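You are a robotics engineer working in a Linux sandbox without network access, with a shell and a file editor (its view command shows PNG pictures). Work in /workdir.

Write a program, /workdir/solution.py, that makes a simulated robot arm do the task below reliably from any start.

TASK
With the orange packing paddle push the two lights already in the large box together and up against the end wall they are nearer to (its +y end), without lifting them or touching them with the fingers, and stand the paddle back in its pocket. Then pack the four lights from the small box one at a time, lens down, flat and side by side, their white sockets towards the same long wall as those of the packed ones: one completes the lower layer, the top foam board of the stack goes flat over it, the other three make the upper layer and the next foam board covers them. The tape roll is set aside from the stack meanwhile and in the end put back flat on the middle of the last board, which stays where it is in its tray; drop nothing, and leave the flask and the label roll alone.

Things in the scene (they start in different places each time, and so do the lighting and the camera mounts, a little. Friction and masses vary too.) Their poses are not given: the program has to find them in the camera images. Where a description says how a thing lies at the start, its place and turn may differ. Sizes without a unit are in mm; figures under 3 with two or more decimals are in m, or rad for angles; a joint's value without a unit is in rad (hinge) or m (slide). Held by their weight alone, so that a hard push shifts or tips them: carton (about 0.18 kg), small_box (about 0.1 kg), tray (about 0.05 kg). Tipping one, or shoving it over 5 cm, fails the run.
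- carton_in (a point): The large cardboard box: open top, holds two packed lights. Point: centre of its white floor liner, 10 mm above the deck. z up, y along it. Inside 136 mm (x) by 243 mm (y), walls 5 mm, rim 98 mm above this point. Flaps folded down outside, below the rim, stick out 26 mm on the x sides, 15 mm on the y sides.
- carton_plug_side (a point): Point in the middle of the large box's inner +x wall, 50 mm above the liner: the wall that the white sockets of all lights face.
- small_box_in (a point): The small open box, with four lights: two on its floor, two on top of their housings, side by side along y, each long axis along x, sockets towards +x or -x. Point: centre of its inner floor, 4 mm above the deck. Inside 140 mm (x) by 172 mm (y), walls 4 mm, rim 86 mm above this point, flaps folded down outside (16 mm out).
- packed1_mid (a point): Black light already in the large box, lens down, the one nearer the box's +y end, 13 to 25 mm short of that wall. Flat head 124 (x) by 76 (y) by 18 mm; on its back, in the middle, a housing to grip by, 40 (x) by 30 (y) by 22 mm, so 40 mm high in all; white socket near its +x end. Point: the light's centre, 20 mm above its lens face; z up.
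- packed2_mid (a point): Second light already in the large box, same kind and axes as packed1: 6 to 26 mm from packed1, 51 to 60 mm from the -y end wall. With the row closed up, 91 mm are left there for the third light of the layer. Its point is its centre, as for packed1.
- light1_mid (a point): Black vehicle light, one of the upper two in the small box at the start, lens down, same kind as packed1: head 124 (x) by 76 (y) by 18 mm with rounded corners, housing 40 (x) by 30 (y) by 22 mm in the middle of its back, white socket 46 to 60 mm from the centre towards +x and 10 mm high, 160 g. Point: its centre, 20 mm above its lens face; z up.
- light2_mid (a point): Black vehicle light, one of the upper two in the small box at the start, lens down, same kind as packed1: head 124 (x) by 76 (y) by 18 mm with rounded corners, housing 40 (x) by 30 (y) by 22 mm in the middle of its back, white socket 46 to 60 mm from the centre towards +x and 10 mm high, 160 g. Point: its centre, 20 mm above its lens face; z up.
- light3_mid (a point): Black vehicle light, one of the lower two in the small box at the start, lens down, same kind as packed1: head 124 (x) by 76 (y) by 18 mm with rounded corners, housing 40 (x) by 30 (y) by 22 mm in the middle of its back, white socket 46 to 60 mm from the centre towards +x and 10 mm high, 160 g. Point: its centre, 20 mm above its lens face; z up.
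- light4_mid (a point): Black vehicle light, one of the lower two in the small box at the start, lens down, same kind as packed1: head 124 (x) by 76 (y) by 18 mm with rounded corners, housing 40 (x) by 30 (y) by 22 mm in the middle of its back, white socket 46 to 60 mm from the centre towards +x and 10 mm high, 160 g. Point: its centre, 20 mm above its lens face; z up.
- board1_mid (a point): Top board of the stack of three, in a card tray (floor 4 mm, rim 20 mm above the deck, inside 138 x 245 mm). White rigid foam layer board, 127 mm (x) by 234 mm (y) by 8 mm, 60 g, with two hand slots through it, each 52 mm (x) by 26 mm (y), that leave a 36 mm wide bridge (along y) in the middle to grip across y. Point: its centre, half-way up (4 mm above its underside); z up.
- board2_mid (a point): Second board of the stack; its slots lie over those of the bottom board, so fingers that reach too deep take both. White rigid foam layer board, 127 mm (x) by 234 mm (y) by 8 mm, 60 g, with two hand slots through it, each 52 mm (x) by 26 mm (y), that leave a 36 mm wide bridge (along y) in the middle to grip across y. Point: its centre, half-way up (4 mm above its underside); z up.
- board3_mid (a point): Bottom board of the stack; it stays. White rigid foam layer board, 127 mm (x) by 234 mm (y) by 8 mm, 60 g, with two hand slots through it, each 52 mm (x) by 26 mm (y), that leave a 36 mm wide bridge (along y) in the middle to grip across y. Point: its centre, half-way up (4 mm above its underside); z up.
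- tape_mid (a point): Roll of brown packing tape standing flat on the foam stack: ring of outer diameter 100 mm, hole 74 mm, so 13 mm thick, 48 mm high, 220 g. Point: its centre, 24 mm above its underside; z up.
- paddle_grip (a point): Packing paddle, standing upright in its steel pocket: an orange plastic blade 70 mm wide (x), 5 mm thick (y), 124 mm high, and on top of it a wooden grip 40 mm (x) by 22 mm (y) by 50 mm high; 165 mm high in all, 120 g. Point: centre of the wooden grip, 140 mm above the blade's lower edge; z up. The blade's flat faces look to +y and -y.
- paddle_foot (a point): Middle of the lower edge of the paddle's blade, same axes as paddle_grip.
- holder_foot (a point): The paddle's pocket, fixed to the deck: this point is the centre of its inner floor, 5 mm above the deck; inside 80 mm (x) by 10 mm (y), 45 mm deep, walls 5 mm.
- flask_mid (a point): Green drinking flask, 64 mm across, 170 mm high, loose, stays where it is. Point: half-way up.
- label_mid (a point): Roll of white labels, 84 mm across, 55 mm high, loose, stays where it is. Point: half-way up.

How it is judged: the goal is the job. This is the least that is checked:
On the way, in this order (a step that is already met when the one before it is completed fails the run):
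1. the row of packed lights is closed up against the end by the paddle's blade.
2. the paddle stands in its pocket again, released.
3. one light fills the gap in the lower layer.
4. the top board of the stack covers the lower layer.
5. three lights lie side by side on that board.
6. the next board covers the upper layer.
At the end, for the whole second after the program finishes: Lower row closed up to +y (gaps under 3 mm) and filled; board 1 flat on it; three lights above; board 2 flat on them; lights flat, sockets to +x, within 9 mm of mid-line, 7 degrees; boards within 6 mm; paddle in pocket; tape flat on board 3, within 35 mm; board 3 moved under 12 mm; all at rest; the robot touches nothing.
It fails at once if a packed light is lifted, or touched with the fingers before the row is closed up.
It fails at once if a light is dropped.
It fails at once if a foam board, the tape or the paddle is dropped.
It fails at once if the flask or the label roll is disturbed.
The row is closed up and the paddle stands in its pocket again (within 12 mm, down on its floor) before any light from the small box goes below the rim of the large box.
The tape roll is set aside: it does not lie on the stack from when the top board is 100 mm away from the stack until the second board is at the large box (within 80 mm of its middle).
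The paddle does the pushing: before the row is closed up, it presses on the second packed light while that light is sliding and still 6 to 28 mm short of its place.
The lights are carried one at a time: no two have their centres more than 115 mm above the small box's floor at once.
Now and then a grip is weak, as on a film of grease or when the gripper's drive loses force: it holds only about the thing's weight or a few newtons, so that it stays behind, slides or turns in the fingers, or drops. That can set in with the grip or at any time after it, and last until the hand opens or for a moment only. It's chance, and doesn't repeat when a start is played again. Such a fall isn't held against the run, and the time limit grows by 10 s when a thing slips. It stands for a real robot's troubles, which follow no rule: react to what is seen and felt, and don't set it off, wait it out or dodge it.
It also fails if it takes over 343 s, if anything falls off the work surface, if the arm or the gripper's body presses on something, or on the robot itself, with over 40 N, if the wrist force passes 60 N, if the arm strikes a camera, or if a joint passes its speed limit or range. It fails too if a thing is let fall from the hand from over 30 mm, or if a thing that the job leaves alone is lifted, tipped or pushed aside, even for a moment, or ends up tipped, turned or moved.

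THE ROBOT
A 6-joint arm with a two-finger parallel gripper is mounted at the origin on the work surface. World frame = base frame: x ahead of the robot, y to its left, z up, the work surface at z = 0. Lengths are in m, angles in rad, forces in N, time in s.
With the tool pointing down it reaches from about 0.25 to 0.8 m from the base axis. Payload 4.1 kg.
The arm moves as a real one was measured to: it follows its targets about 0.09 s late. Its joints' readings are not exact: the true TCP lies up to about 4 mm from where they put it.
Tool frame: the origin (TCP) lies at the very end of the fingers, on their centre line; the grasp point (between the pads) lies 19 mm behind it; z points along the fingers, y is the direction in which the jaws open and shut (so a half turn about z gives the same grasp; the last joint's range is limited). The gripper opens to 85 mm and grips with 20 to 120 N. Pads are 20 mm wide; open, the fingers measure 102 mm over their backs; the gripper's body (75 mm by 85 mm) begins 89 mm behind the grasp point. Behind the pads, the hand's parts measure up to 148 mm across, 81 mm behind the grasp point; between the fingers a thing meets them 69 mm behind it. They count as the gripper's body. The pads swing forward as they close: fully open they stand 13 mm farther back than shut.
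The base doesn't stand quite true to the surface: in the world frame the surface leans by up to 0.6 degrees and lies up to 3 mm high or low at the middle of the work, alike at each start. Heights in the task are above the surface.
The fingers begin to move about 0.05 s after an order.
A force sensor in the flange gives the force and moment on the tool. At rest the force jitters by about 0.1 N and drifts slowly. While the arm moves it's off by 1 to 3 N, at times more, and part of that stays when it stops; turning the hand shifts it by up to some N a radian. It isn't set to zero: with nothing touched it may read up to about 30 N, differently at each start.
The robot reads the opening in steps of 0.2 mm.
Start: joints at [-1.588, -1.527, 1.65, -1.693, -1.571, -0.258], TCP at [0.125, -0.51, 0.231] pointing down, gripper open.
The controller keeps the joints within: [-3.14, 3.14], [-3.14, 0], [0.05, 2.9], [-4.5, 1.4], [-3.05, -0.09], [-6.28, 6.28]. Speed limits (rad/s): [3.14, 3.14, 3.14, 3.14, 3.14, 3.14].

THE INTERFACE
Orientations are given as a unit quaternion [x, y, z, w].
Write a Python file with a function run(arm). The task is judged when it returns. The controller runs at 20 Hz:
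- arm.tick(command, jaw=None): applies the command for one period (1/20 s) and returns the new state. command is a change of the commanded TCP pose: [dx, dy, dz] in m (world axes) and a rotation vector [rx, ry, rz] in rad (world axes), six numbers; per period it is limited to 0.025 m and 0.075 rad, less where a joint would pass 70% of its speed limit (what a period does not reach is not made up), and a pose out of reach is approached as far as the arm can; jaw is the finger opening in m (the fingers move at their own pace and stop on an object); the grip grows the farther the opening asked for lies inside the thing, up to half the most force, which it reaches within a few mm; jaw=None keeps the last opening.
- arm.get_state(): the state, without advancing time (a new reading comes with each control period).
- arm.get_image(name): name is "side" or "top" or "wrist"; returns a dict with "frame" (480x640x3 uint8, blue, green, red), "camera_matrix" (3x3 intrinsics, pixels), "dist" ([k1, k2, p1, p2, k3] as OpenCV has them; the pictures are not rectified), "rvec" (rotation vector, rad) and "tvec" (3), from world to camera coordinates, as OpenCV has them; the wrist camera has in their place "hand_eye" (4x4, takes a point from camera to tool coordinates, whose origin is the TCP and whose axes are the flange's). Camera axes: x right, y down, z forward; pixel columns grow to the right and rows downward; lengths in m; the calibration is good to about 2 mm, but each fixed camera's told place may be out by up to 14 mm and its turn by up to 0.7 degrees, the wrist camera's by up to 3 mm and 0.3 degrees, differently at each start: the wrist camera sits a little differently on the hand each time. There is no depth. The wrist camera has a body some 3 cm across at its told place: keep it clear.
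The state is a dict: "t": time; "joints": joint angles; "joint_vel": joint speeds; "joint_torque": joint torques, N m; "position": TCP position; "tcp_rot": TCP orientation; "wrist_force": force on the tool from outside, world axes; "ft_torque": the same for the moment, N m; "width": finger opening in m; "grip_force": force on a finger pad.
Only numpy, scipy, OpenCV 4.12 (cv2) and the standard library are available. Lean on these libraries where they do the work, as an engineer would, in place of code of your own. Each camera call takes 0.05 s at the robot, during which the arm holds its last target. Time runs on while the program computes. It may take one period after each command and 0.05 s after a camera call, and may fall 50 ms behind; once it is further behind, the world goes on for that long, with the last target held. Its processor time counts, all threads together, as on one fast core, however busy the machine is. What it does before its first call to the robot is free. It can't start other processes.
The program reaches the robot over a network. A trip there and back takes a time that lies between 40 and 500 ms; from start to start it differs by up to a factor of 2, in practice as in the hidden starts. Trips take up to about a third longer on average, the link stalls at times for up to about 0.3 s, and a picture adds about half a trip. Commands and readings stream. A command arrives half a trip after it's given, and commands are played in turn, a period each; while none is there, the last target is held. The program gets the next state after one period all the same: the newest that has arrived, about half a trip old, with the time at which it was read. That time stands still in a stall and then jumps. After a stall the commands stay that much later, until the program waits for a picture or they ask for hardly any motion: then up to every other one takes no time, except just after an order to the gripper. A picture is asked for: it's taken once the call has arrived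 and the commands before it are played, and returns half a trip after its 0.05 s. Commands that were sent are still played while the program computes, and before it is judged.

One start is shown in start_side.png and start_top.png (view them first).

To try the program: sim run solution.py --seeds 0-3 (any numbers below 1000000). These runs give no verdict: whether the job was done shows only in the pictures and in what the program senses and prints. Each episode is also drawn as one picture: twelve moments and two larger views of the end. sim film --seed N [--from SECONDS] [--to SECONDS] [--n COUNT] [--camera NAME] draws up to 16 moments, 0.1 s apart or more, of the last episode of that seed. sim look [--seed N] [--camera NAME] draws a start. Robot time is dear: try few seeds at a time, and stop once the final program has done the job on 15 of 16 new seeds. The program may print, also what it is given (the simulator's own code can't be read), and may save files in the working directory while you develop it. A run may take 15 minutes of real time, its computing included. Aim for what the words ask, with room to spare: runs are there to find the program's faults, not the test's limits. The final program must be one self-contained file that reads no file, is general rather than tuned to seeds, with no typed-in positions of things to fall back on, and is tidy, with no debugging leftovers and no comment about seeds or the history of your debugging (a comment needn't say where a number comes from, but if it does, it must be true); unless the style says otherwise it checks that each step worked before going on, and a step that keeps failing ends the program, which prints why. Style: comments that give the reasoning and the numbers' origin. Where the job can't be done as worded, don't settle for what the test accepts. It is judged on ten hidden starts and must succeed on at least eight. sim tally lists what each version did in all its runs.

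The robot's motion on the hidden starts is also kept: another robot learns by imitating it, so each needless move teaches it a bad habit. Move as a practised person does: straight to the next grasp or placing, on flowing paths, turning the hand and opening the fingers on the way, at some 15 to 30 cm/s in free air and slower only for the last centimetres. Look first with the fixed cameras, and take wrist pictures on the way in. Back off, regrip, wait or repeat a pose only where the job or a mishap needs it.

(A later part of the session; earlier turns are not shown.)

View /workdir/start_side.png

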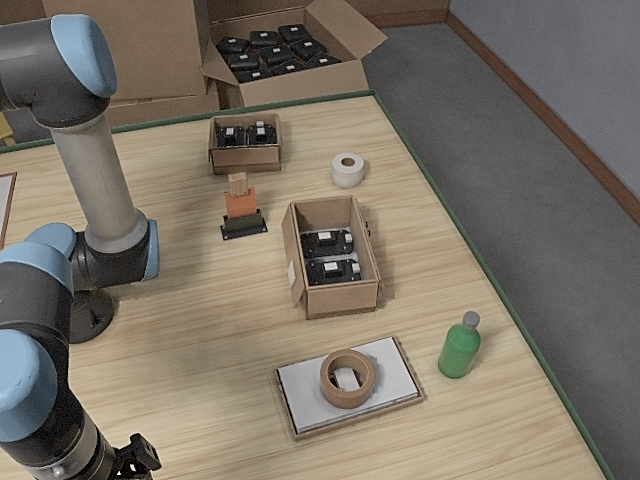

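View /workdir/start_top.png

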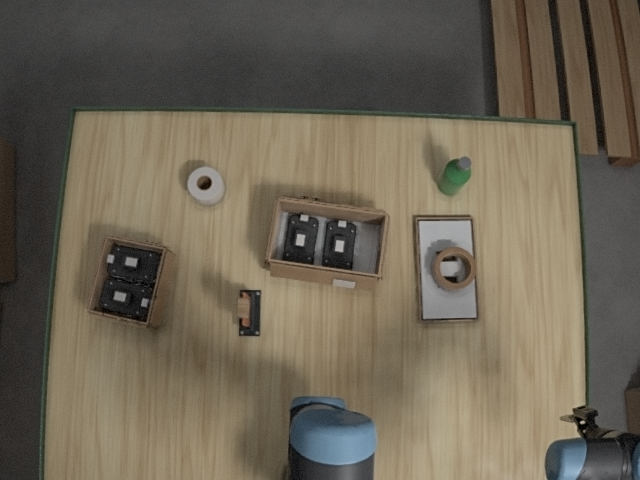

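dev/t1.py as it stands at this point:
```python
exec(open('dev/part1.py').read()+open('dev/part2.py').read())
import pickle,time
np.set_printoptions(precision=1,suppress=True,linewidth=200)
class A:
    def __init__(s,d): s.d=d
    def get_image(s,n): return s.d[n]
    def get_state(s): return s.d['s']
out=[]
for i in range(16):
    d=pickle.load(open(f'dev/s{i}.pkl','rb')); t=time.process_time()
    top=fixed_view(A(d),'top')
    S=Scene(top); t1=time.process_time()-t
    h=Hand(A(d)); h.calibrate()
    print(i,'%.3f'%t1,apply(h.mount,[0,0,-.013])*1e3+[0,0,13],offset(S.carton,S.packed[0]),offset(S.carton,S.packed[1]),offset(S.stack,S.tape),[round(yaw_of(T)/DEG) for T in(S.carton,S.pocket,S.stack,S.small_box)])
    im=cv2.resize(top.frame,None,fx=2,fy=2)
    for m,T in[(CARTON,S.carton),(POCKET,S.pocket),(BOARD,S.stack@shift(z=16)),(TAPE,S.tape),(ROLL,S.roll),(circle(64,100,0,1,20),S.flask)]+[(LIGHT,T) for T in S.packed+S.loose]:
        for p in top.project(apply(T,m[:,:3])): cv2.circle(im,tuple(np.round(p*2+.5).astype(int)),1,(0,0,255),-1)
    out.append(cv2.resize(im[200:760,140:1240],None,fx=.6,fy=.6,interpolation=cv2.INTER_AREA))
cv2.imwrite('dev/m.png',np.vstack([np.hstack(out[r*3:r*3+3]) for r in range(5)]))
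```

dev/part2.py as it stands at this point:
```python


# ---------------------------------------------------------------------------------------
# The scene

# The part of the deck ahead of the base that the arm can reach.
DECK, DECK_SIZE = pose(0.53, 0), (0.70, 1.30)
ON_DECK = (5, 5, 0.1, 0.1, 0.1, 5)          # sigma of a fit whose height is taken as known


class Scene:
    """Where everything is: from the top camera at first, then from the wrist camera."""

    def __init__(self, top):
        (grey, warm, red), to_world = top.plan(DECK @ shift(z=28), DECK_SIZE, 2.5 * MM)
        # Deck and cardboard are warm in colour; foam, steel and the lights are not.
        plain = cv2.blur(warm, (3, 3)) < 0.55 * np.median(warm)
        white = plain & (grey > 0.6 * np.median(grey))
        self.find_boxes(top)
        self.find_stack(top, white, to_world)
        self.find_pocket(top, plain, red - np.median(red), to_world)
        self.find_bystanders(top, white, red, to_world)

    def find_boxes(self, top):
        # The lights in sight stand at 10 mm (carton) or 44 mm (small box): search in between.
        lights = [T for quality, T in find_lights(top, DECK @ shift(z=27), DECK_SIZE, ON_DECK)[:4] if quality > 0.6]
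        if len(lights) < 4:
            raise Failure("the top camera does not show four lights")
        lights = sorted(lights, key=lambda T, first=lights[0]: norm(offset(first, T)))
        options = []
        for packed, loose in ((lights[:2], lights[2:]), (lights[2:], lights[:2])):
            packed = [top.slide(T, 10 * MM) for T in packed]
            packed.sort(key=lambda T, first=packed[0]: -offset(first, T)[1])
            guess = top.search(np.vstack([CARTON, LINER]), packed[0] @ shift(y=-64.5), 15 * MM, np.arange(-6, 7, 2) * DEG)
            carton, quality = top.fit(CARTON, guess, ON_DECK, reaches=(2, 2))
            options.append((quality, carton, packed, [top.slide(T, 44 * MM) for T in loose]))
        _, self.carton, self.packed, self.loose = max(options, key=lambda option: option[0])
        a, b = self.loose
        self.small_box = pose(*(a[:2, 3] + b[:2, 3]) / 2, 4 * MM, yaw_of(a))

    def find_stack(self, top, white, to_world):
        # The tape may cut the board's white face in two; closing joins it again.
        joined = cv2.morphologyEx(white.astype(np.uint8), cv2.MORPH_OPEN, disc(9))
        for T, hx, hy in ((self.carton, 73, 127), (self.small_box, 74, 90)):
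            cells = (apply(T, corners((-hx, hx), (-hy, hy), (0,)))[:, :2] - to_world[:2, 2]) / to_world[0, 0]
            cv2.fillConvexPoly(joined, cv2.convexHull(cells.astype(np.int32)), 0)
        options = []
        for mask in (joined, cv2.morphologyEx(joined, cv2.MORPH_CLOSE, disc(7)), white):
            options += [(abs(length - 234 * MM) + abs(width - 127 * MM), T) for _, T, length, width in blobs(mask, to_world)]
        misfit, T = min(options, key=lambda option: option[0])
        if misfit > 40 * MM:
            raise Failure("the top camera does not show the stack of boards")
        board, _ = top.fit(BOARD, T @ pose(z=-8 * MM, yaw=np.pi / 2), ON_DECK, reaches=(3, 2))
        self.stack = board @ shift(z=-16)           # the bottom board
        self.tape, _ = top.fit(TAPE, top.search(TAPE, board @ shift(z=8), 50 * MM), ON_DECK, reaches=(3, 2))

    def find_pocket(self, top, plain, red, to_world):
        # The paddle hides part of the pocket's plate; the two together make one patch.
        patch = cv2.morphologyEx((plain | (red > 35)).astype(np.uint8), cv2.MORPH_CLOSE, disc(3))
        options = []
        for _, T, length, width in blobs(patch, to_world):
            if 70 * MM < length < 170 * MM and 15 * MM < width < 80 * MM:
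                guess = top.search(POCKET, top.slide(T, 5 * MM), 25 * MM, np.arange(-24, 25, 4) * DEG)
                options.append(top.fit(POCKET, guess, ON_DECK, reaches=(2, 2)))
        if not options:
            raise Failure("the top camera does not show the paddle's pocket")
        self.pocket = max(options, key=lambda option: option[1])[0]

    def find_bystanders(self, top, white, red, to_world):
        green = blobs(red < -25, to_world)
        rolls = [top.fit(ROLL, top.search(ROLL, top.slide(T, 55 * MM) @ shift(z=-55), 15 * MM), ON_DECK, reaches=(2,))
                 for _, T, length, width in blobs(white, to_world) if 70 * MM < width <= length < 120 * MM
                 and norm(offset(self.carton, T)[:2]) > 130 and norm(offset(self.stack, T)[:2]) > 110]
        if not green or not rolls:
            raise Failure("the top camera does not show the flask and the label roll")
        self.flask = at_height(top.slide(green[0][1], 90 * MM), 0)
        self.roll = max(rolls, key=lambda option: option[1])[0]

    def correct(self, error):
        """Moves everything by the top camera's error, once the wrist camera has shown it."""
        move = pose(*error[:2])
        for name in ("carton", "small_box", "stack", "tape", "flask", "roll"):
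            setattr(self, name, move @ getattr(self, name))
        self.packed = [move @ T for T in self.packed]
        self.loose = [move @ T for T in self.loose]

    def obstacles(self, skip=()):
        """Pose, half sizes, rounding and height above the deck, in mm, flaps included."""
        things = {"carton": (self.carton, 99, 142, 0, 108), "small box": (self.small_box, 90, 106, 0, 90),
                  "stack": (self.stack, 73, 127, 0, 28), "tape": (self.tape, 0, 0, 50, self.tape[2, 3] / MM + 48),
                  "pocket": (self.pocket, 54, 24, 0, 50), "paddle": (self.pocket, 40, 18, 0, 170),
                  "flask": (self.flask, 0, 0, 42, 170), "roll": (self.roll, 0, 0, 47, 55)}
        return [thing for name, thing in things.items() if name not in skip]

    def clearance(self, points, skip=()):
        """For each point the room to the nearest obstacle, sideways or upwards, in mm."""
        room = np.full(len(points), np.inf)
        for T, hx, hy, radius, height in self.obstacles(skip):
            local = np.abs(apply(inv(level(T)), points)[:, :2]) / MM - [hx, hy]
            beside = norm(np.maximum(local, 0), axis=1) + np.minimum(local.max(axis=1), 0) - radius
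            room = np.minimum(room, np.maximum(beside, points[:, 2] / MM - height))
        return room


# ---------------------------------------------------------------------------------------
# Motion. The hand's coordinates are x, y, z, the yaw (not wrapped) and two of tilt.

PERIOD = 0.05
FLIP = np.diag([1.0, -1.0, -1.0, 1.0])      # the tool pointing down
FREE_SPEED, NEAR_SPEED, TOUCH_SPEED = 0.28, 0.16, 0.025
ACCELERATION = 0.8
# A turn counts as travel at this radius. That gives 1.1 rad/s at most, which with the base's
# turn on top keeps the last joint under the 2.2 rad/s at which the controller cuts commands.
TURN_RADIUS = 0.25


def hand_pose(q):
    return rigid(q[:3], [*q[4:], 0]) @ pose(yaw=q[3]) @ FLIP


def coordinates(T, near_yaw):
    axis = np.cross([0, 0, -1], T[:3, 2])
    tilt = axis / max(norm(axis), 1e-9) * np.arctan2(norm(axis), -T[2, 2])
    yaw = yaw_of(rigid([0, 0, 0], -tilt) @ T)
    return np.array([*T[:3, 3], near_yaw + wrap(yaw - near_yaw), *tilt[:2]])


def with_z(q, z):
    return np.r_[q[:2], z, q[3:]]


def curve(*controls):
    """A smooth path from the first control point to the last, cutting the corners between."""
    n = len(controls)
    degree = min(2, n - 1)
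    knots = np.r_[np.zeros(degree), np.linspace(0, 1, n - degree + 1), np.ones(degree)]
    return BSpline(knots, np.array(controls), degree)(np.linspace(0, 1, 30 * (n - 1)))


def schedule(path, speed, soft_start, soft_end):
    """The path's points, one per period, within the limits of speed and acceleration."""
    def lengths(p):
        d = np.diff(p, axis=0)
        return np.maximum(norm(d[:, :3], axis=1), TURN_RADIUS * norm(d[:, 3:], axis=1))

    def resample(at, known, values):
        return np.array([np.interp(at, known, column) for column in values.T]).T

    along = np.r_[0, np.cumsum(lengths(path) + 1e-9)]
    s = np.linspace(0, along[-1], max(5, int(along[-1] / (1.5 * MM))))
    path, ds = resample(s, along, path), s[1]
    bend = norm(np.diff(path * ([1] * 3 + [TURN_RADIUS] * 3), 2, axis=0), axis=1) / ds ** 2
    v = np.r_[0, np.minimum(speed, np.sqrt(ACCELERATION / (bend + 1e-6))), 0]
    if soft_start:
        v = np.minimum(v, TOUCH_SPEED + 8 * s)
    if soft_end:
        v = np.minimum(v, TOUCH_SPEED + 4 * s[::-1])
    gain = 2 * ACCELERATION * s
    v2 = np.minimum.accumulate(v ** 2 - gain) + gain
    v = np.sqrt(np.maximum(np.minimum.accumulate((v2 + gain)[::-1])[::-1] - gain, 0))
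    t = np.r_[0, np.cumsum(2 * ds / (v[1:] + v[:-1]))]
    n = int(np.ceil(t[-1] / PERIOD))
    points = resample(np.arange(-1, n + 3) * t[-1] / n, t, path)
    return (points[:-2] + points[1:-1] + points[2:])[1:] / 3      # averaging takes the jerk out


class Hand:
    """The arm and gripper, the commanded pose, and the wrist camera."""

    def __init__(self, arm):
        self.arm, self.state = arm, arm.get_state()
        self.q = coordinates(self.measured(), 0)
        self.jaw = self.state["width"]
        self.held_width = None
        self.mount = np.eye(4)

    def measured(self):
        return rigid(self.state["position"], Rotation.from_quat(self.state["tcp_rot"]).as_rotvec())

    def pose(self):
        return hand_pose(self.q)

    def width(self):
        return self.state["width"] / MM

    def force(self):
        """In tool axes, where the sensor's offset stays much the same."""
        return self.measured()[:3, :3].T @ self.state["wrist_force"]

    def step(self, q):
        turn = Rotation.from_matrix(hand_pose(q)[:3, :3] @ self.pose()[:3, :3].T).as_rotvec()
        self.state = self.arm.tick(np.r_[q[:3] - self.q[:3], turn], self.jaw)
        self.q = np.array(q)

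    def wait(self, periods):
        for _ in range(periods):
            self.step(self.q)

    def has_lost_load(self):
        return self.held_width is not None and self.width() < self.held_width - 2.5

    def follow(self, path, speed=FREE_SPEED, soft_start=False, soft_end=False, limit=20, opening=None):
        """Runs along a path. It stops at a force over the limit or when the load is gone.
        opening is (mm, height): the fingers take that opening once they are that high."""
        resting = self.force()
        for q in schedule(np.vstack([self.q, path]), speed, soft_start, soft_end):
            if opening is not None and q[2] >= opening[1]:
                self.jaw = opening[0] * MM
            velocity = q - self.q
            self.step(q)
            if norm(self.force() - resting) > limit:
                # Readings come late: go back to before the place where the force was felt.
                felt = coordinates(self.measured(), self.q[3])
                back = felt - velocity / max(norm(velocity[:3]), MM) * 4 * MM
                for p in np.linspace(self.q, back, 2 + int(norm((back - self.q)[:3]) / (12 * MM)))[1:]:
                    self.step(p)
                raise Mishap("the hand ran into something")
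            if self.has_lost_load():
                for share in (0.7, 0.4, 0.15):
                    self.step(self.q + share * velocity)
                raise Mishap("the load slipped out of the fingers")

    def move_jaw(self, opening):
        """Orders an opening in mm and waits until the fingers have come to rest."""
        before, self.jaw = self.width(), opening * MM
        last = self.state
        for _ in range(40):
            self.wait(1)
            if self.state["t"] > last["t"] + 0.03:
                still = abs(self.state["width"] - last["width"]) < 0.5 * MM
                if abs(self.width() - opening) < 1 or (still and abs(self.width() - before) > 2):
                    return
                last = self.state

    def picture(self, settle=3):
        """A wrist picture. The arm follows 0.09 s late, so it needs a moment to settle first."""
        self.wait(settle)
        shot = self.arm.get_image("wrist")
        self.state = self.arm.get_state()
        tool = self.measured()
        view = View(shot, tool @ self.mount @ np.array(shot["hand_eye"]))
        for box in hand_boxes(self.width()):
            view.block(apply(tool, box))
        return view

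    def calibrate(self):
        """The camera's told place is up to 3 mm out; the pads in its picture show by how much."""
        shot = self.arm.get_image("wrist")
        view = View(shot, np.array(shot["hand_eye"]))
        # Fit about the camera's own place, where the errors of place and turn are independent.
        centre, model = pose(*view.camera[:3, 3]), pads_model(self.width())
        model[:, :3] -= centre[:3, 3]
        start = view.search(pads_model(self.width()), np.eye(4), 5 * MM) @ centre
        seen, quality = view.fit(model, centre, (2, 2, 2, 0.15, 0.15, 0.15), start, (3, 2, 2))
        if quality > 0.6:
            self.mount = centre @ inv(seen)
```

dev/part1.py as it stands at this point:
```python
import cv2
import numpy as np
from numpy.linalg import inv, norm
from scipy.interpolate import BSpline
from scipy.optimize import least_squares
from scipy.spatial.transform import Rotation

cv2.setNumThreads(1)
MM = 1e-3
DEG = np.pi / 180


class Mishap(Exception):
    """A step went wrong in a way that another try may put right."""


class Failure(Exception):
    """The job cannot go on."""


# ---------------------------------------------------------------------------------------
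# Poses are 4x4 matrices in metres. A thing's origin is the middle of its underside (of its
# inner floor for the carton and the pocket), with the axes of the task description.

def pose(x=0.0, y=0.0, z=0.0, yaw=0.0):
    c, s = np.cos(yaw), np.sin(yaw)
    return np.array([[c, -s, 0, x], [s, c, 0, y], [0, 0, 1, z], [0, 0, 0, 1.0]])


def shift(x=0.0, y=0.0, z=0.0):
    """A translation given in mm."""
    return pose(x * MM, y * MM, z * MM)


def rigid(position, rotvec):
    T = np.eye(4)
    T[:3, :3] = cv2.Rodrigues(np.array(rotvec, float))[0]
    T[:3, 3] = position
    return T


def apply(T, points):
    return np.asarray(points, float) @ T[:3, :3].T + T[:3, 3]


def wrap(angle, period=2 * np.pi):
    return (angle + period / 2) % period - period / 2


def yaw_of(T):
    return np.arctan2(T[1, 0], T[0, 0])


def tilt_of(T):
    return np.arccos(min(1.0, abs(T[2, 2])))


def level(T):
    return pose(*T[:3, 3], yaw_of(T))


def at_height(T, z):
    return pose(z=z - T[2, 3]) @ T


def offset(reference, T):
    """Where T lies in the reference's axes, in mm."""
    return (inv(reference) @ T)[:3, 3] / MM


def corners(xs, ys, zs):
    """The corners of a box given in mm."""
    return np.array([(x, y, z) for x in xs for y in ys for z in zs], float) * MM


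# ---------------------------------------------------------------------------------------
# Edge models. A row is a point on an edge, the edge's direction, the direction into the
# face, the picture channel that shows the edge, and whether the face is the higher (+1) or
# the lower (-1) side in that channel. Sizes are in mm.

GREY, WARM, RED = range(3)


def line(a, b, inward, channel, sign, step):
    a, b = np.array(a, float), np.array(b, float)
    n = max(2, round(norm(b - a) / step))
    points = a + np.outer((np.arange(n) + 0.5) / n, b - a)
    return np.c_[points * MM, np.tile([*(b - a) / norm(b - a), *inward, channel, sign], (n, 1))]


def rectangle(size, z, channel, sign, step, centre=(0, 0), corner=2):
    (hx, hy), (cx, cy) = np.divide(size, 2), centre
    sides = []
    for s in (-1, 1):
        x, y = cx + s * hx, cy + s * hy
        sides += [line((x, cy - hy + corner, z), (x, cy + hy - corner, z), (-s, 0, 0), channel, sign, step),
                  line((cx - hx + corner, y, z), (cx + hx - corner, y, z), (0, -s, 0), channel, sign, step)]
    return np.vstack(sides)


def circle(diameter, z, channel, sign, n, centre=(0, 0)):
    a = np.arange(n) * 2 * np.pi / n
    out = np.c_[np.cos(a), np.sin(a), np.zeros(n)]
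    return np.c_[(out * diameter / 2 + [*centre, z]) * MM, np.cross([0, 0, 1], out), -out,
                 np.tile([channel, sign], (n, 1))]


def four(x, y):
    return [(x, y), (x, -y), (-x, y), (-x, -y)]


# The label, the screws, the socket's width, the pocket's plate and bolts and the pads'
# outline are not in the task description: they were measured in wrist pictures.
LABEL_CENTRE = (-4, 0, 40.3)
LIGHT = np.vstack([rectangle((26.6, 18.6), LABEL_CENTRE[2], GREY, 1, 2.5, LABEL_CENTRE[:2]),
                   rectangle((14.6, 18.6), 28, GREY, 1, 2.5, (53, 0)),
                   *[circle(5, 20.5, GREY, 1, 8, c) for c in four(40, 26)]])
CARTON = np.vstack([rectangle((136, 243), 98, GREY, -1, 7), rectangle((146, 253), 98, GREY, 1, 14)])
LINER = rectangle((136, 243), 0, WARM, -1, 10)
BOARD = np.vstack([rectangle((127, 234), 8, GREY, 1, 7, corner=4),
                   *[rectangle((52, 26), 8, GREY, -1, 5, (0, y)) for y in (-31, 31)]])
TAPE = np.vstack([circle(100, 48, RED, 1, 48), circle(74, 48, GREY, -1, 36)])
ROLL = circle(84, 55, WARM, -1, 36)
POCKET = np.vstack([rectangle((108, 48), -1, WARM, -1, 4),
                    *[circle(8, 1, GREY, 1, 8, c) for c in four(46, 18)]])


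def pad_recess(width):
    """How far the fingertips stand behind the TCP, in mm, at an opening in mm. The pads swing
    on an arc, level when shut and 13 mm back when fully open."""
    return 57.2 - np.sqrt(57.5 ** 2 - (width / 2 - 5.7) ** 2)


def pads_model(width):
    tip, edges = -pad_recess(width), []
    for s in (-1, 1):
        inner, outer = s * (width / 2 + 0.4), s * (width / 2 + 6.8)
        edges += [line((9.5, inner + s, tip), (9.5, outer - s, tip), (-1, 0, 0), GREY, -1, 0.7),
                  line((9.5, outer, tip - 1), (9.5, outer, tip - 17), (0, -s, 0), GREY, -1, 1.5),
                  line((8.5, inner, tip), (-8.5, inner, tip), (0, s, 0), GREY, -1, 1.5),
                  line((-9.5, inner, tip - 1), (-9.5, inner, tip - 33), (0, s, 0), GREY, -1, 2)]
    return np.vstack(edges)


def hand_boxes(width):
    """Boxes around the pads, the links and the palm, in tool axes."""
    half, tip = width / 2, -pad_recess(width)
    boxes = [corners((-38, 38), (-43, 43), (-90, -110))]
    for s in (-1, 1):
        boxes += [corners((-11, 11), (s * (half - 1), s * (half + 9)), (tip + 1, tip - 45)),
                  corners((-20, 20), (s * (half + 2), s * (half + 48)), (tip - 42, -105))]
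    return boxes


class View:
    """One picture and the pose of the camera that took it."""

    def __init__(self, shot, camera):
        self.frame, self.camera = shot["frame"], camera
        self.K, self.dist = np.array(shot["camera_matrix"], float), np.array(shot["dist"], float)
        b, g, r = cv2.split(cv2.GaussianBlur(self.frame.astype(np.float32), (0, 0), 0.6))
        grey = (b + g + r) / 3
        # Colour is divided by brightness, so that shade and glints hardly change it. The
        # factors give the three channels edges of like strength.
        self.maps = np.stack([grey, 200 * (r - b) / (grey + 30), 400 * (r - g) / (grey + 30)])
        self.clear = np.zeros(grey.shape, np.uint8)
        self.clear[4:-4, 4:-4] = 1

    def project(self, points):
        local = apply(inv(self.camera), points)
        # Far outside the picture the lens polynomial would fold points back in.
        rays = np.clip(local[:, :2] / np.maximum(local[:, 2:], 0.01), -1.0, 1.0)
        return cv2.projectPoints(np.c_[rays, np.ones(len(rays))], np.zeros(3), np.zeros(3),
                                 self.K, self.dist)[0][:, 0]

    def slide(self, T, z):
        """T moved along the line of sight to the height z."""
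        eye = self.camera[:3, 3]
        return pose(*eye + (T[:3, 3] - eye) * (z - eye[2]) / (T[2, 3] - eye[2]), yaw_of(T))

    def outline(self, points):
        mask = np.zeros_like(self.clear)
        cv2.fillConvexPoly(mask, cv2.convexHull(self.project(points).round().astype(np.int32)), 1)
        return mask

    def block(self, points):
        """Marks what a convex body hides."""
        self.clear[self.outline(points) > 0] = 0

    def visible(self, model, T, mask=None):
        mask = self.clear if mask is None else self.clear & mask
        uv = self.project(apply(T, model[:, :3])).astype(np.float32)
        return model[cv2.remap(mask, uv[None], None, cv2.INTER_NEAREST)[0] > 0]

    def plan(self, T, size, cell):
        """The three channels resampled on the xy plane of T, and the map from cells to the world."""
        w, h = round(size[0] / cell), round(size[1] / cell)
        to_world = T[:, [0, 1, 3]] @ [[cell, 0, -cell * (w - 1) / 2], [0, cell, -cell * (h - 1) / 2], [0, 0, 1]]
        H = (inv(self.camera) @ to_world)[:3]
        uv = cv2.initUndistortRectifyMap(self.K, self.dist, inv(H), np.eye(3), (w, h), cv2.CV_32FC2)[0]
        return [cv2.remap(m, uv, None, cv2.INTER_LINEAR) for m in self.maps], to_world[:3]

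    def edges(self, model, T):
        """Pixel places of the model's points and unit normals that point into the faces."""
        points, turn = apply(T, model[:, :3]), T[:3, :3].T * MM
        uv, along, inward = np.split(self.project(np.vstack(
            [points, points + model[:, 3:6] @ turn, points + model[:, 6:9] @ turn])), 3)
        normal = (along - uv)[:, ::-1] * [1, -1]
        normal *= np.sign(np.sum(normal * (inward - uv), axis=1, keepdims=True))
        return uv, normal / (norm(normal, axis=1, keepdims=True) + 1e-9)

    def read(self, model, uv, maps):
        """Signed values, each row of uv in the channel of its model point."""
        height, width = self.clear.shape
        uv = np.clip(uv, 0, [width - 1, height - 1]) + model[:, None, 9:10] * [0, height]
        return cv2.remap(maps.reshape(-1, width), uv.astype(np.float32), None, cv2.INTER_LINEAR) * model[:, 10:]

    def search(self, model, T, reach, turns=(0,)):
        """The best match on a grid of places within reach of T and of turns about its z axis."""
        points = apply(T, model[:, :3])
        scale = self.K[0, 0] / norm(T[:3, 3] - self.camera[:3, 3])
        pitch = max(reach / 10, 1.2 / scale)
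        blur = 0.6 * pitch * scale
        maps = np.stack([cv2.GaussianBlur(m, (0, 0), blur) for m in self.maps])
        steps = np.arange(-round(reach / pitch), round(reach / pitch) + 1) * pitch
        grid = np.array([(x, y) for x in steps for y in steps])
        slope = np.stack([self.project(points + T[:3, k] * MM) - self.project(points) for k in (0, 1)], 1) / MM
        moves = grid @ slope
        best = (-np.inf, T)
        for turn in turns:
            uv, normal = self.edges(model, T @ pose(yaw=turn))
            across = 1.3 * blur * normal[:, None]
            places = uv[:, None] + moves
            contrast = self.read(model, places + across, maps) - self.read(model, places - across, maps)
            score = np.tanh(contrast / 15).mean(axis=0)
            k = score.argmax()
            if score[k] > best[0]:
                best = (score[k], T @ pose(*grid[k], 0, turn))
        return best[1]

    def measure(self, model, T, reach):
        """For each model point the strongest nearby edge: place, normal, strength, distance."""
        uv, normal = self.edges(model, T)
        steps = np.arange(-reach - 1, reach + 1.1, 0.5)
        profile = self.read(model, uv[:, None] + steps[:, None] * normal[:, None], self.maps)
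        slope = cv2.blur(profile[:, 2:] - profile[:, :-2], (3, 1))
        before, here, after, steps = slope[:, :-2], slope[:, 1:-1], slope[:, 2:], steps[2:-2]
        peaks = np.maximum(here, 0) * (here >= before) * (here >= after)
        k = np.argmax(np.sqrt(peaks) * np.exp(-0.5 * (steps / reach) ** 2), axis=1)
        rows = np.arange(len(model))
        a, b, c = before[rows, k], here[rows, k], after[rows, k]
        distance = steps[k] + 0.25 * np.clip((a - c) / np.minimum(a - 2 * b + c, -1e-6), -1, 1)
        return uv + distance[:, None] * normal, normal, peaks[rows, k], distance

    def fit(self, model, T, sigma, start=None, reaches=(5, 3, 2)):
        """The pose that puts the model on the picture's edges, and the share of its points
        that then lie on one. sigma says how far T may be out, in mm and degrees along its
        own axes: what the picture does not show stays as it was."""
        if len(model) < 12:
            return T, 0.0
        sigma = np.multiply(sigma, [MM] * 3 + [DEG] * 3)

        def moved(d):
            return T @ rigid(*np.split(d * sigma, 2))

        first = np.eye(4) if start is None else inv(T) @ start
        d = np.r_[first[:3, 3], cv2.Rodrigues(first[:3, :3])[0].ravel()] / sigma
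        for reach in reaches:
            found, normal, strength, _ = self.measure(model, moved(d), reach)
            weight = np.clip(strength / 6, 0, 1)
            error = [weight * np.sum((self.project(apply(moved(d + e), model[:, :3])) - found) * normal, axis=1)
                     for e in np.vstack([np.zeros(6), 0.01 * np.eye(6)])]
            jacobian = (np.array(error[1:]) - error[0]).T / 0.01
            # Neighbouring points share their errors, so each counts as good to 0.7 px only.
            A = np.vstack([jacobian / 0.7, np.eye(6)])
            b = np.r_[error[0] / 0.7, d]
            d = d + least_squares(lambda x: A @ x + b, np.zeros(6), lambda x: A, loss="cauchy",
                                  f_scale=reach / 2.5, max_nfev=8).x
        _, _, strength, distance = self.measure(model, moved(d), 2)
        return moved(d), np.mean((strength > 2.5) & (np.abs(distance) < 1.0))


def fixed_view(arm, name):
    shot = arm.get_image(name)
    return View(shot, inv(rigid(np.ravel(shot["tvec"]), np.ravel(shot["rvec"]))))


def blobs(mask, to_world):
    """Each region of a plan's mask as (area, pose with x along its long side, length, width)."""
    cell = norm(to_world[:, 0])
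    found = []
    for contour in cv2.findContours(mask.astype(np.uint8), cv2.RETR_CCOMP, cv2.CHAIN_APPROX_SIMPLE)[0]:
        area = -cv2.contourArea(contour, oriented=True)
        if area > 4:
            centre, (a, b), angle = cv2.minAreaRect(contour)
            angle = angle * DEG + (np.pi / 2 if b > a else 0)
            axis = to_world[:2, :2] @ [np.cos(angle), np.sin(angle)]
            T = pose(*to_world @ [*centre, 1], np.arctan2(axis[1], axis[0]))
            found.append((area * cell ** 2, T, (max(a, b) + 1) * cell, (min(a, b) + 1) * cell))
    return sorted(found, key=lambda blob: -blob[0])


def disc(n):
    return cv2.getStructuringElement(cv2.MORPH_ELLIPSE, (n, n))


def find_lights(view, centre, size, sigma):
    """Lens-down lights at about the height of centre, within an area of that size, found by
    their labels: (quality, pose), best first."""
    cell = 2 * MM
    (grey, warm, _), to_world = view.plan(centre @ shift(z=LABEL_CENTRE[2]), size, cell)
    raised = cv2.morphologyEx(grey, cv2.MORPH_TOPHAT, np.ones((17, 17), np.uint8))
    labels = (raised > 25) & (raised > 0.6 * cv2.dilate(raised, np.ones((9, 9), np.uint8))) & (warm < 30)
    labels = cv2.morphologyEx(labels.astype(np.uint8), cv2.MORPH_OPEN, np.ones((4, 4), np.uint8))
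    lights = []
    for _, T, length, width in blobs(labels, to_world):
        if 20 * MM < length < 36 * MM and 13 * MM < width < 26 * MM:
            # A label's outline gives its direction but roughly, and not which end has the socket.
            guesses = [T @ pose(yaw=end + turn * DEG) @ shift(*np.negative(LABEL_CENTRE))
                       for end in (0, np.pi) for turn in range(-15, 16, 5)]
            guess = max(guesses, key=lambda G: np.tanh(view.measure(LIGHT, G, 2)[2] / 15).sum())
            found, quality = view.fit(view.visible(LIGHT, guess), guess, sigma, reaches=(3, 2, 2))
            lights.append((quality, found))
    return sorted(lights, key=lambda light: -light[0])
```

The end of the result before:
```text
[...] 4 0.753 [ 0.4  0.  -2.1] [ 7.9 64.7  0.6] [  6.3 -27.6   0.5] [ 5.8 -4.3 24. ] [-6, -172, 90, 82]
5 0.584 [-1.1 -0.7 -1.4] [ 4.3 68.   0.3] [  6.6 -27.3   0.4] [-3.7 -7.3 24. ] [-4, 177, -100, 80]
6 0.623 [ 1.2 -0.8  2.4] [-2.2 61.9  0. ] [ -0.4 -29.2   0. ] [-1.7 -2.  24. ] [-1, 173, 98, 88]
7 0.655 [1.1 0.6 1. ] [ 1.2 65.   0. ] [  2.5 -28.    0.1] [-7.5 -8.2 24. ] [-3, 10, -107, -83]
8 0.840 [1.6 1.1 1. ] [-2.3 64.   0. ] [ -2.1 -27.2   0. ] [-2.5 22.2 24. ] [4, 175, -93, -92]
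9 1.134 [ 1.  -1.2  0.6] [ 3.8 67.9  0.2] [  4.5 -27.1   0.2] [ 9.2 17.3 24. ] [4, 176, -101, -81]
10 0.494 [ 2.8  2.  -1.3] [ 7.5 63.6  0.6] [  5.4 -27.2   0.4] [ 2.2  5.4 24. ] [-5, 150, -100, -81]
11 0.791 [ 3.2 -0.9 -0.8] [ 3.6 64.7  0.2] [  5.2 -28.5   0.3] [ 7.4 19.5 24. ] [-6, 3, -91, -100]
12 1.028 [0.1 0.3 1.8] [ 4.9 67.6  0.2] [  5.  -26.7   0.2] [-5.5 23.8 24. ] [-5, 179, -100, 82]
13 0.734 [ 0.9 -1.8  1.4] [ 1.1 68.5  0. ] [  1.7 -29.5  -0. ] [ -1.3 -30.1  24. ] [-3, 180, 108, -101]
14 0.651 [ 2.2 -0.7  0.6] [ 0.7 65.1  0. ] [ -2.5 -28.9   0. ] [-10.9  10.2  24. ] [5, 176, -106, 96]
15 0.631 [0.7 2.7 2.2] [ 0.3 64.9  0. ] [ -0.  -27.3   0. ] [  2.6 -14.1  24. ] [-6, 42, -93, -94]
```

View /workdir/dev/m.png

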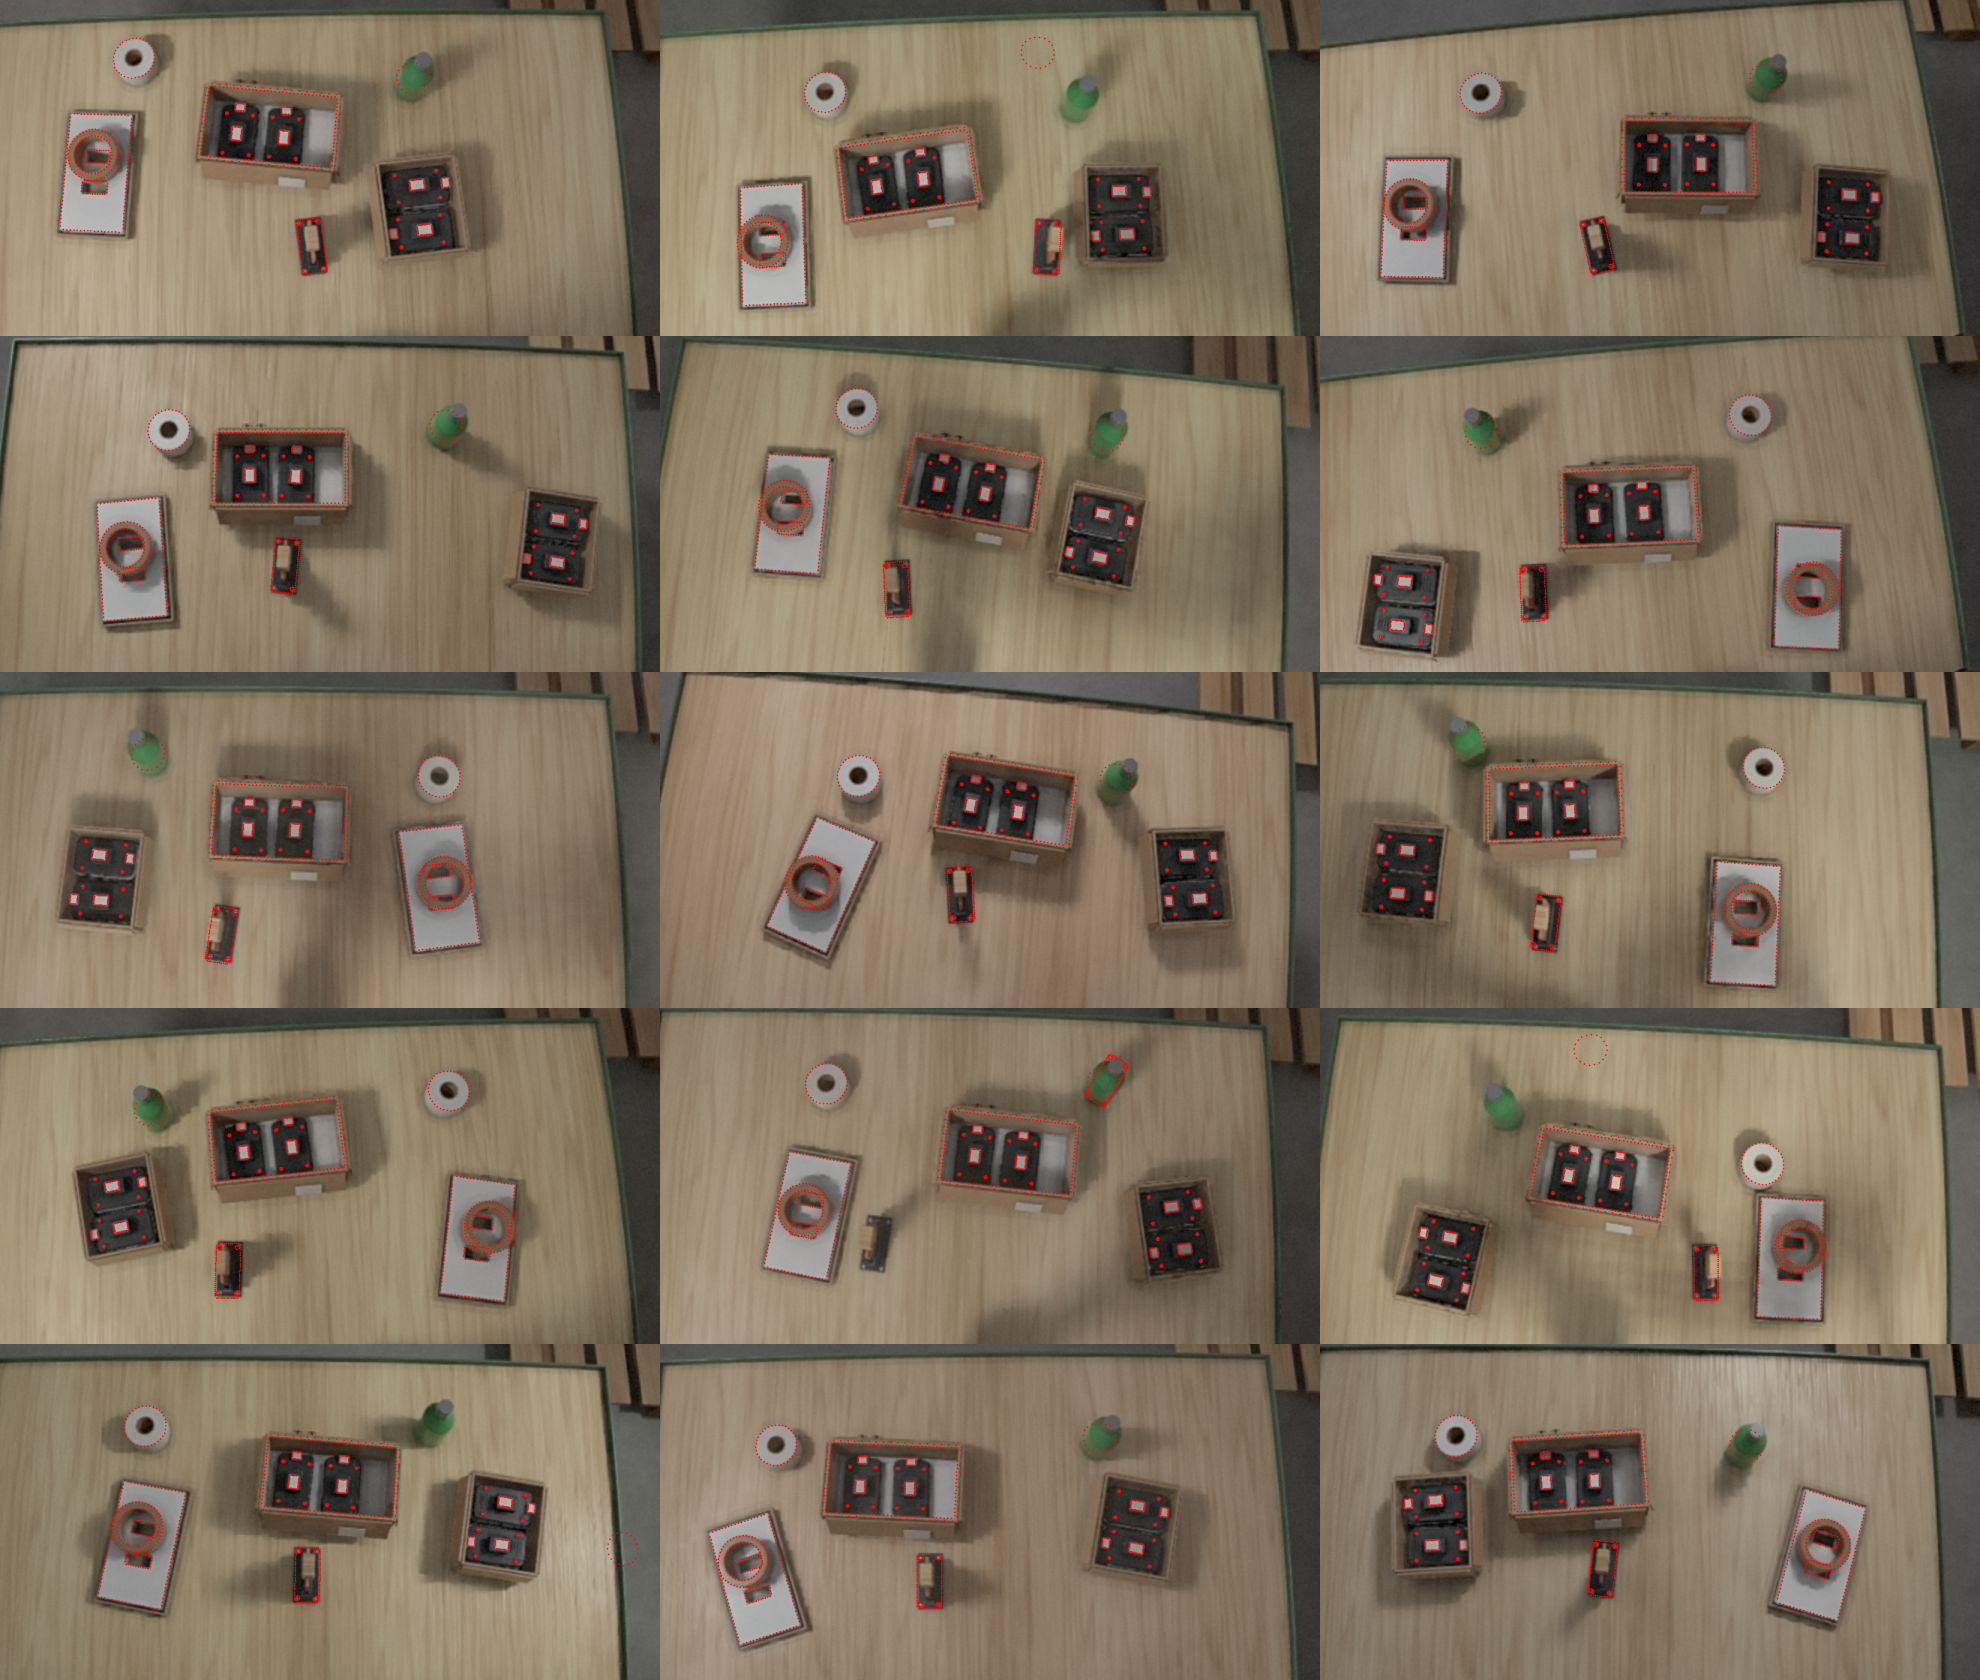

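```bash
cd /workdir; python3 - <<'E'
s=open('dev/part2.py').read()
a=s.index('    def __init__(self, top):'); b=s.index('    def correct(self')
s=s[:a]+'''    def __init__(self, top):
        # Each thing found is blocked out of the picture, so that it cannot pass for the next.
        self.find_boxes(top)
        top.block(apply(self.carton, corners((-105, 105), (-142, 142), (0, 98))))
        top.block(apply(self.small_box, corners((-85, 85), (-100, 100), (0, 86))))
        self.find_stack(top)
        top.block(apply(self.stack, corners((-73, 73), (-127, 127), (0, 24))))
        top.block(apply(self.tape, corners((-50, 50), (-50, 50), (48,))))
        self.find_bystanders(top)
        top.block(apply(self.flask, corners((-45, 45), (-45, 45), (0, 170))))
        top.block(apply(self.roll, corners((-50, 50), (-50, 50), (0, 55))))
        self.find_pocket(top)

    def find_boxes(self, top):
        # The lights in sight stand at 10 mm (carton) or 44 mm (small box): search in between.
        lights = [T for T, quality in find_lights(top, DECK @ shift(z=27), DECK_SIZE, ON_DECK)[:4]]
        if len(lights) < 4:
            raise Failure("the top camera does not show four lights")
        lights = sorted(lights, key=lambda T, first=lights[0]: norm(offset(first, T)))
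        options = []
        for packed, loose in ((lights[:2], lights[2:]), (lights[2:], lights[:2])):
            packed = [top.slide(T, 10 * MM) for T in packed]
            packed.sort(key=lambda T, first=packed[0]: -offset(first, T)[1])
            # The first packed light is 19 +- 6 mm short of the end wall.
            model = np.vstack([CARTON, LINER])
            guess = top.search(model, packed[0] @ shift(y=-64.5), 7 * MM, np.arange(-4, 5, 2) * DEG)
            carton, quality = top.fit(model, guess, ON_DECK, reaches=(2,))
            options.append((quality, carton, packed, [top.slide(T, 44 * MM) for T in loose]))
        _, self.carton, self.packed, self.loose = max(options, key=lambda option: option[0])
        a, b = self.loose
        self.small_box = pose(*(a[:2, 3] + b[:2, 3]) / 2, 4 * MM, yaw_of(a))

    def find_stack(self, top):
        _, white, _, to_world = deck_colours(top)
        # The tape can cut the board's white face in two: the second mask joins it again.
        masks = white, cv2.morphologyEx(white, cv2.MORPH_CLOSE, disc(13))
        options = [(abs(length - 234 * MM) + abs(width - 127 * MM), T)
                   for mask in masks for _, T, length, width in blobs(mask, to_world)]
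        misfit, T = min(options, key=lambda option: option[0], default=(np.inf, None))
        if misfit > 40 * MM:
            raise Failure("the top camera does not show the stack of boards")
        board, _ = top.fit(BOARD, T @ pose(z=-8 * MM, yaw=np.pi / 2), ON_DECK, reaches=(3, 2))
        self.stack = board @ shift(z=-16)           # the bottom board
        self.tape, _ = top.fit(TAPE, top.search(TAPE, board @ shift(z=8), 50 * MM), ON_DECK, reaches=(3, 2))

    def find_bystanders(self, top):
        _, white, red, to_world = deck_colours(top)
        # Opening removes the deck's thin green border.
        green = blobs(cv2.morphologyEx((red < -60).astype(np.uint8), cv2.MORPH_OPEN, disc(11)), to_world)
        rolls = [top.fit(ROLL, top.search(ROLL, top.slide(T, 55 * MM) @ shift(z=-55), 20 * MM), ON_DECK, reaches=(2,))
                 for _, T, length, width in blobs(white, to_world) if 55 * MM < width and length < 120 * MM]
        if not green or not rolls:
            raise Failure("the top camera does not show the flask and the label roll")
        self.flask = at_height(top.slide(green[0][1], 90 * MM), 0)
        self.roll, _ = best(rolls)

    def find_pocket(self, top):
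        # The pocket is where the paddle's orange and the steel's grey lie together.
        plain, _, red, to_world = deck_colours(top)
        both = cv2.GaussianBlur(np.maximum(red - 15, 0), (0, 0), 7) * cv2.GaussianBlur(np.float32(plain), (0, 0), 7)
        near = cv2.circle(np.zeros_like(plain), cv2.minMaxLoc(both)[3], 34, 1, -1)
        patch = blobs(cv2.morphologyEx(near & (plain | (red > 35)), cv2.MORPH_CLOSE, disc(9)), to_world)
        if not patch:
            raise Failure("the top camera does not show the paddle's pocket")
        guess = top.search(POCKET, top.slide(patch[0][1], 5 * MM), 25 * MM, np.arange(-30, 31, 5) * DEG)
        self.pocket, _ = top.fit(POCKET, guess, ON_DECK, reaches=(2, 2))

'''+s[b:]
s=s.replace('''class Scene:''','''def deck_colours(top):
    """A plan of the deck in cells of 2.5 mm: what is colourless (foam, steel and the lights,
    unlike wood and cardboard), what is white, and how much redder than the wood each cell is."""
    (grey, warm, red, clear), to_world = top.plan(DECK @ shift(z=28), DECK_SIZE, 2.5 * MM)
    plain = (cv2.blur(warm, (3, 3)) < 0.55 * np.median(warm)) & clear
    return plain, plain & (grey > 0.6 * np.median(grey)), (red - np.median(red)) * clear, to_world


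class Scene:''')
open('dev/part2.py','w').write(s)
s=open('dev/part1.py').read()
s=s.replace('''"""The three channels resampled on the xy plane of T, and the map from cells to the world."""''','''"""The three channels and the mask of what is in clear sight, resampled on the xy plane
        of T, and the map from cells to the world."""''')
s=s.replace("for m in self.maps], to_world[:3]","for m in (*self.maps, self.clear)], to_world[:3]")
s=s.replace("(grey, warm, _), to_world = view.plan","(grey, warm, _, _), to_world = view.plan")
s=s.replace('''            found, quality = view.fit(view.visible(LIGHT, guess), guess, sigma, reaches=(3, 2, 2))
            lights.append((quality, found))
    return sorted(lights, key=lambda light: -light[0])''','''            lights.append(view.fit(view.visible(LIGHT, guess), guess, sigma, reaches=(3, 2)))
    return sorted((light for light in lights if light[1] > 0.65), key=lambda light: -light[1])''')
s=s.replace("(quality, pose), best first","(pose, quality), best first")
s=s.replace('''def disc(n):''','''def best(fits):
    return max(fits, key=lambda fit: fit[1])


def disc(n):''')
s=s.replace('''        uv = np.clip(uv, 0, [width - 1, height - 1]) + model[:, None, 9:10] * [0, height]
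        return cv2.remap(maps.reshape(-1, width), uv.astype(np.float32), None, cv2.INTER_LINEAR) * model[:, 10:]''','''        channel, sign = np.float32(model[:, 9:10]), np.float32(model[:, 10:])
        u, v = np.float32(uv[..., 0]), np.clip(np.float32(uv[..., 1]), 0, height - 1) + channel * height
        return sign * cv2.remap(maps.reshape(-1, width), u, v, cv2.INTER_LINEAR, borderMode=cv2.BORDER_REPLICATE)''')
s=s.replace("        moves = grid @ slope\n        best = (-np.inf, T)","        moves = np.float32(grid @ slope)\n        matches = []")
s=s.replace('''            across = 1.3 * blur * normal[:, None]
            places = uv[:, None] + moves''','''            places, across = np.float32(uv[:, None]) + moves, np.float32(1.3 * blur * normal[:, None])''')
s=s.replace('''            k = score.argmax()
            if score[k] > best[0]:
                best = (score[k], T @ pose(*grid[k], 0, turn))
        return best[1]''','''            matches.append((T @ pose(*grid[score.argmax()], 0, turn), score.max()))
        return best(matches)[0]''')
open('dev/part1.py','w').write(s)
E
python3 dev/t1.py; python3 -m cProfile -s tottime dev/t1.py | sed -n 17,40p
```

```text
0 0.458 [ 2.4 -0.7  1.4] [-2.8 66.3  0. ] [ -1.7 -25.2   0. ] [ 6.2 24.7 24. ] [-7, 5, -94, -85]
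1 0.432 [2.4 2.1 0.5] [-0.9 65.5  0. ] [  0.8 -25.8   0. ] [ 5.9 -1.2 24. ] [6, 174, 92, -92]
2 0.331 [ 3.1 -0.6 -0.3] [-2.5 67.6  0.3] [ -0.3 -28.2  -0.1] [ 1.7 20.1 24. ] [-6, 8, -95, -99]
3 0.312 [ 0.7 -0.2  1.7] [ 0.3 62.1  0. ] [ -1.1 -28.1   0. ] [ -0.9 -16.7  24. ] [1, 176, 97, -97]
4 0.322 [ 0.4  0.  -2.1] [-7.8 70.9  0.1] [ -6.3 -14.6   0.1] [ 5.8 -4.3 24. ] [82, 7, 90, -7]
5 0.287 [-1.1 -0.7 -1.4] [-1.6 65.9 -1.4] [  0.6 -29.5   0.7] [-3.7 -7.3 24. ] [-3, 177, -100, 80]
6 0.348 [ 1.2 -0.8  2.4] [-1.1 62.   0. ] [  0.6 -29.1  -0. ] [-1.7 -2.  24. ] [-1, 173, 98, 88]
7 0.262 [1.1 0.6 1. ] [-1.6 65.1  0. ] [ -0.2 -27.9   0. ] [-7.6 -8.2 24. ] [-3, 10, -107, -83]
8 0.320 [1.6 1.1 1. ] [-2.3 63.4 -0.3] [ -2.2 -27.8   0.1] [-2.5 22.2 24. ] [4, 175, -93, -92]
9 0.289 [ 1.  -1.2  0.6] [ 0.4 67.5  0. ] [  1.  -27.5   0. ] [ 9.2 17.3 24. ] [4, 162, -101, -81]
10 0.280 [ 2.8  2.  -1.3] [ 1.4 63.4  0. ] [ -0.8 -27.3   0. ] [ 2.2  5.4 24. ] [-5, 84, -100, -81]
11 0.284 [ 3.2 -0.9 -0.8] [-0.5 64.6  0. ] [  1.1 -28.5   0. ] [ 7.4 19.5 24. ] [-6, 3, -91, -100]
12 0.306 [0.1 0.3 1.8] [ 0.9 70.   0.1] [  0.9 -24.3  -0. ] [-5.5 23.8 24. ] [-5, 179, -100, 82]
13 0.303 [ 0.9 -1.8  1.4] [-0.5 68.8  0.1] [  0.1 -29.2  -0. ] [ -1.3 -30.1  24. ] [-3, 180, 108, -101]
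14 0.271 [ 2.2 -0.7  0.6] [ 0.4 65.2  0. ] [ -2.7 -28.7   0. ] [-10.9  10.2  24. ] [5, 176, -106, 96]
15 0.332 [0.7 2.7 2.2] [ 0.1 64.3 -0.4] [ -0.2 -27.9   0.2] [  2.6 -14.1  24. ] [-6, 179, -93, -94]
         1933909 function calls (1916732 primitive calls) in 7.520 seconds

   Ordered by: internal time

   ncalls  tottime  percall  cumtime  percall filename:lineno(function)
     5590    1.233    0.000    1.233    0.000 {projectPoints}
     2996    0.506    0.000    0.506    0.000 {remap}
      367    0.364    0.001    0.364    0.001 {GaussianBlur}
      101    0.250    0.002    1.241    0.012 <string>:220(search)
     1810    0.191    0.000    1.318    0.001 <string>:240(measure)
      234    0.173    0.001    0.174    0.001 shape_base.py:380(stack)
        1    0.166    0.166    0.166    0.166 {imwrite}
     3647    0.162    0.000    0.162    0.000 {Rodrigues}
     6514    0.148    0.000    0.195    0.000 _index_tricks_impl.py:344(__getitem__)
     5590    0.121    0.000    1.871    0.000 <string>:169(project)
     2231    0.120    0.000    1.220    0.001 <string>:204(edges)
    10893    0.119    0.000    0.124    0.000 <string>:42(apply)
    26396    0.114    0.000    0.114    0.000 {method 'reduce' of 'numpy.ufunc' objects}
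      144    0.114    0.001    0.114    0.001 {method 'partition' of 'numpy.ndarray' objects}
     5942    0.105    0.000    0.203    0.000 _linalg.py:557(inv)
        1    0.098    0.098    7.539    7.539 t1.py:1(<module>)
     1864    0.095    0.000    0.183    0.000 _decomp_svd.py:16(svd)
       32    0.089    0.003    0.089    0.003 {resize}
     2652    0.087    0.000    0.314    0.000 <string>:213(read)
```

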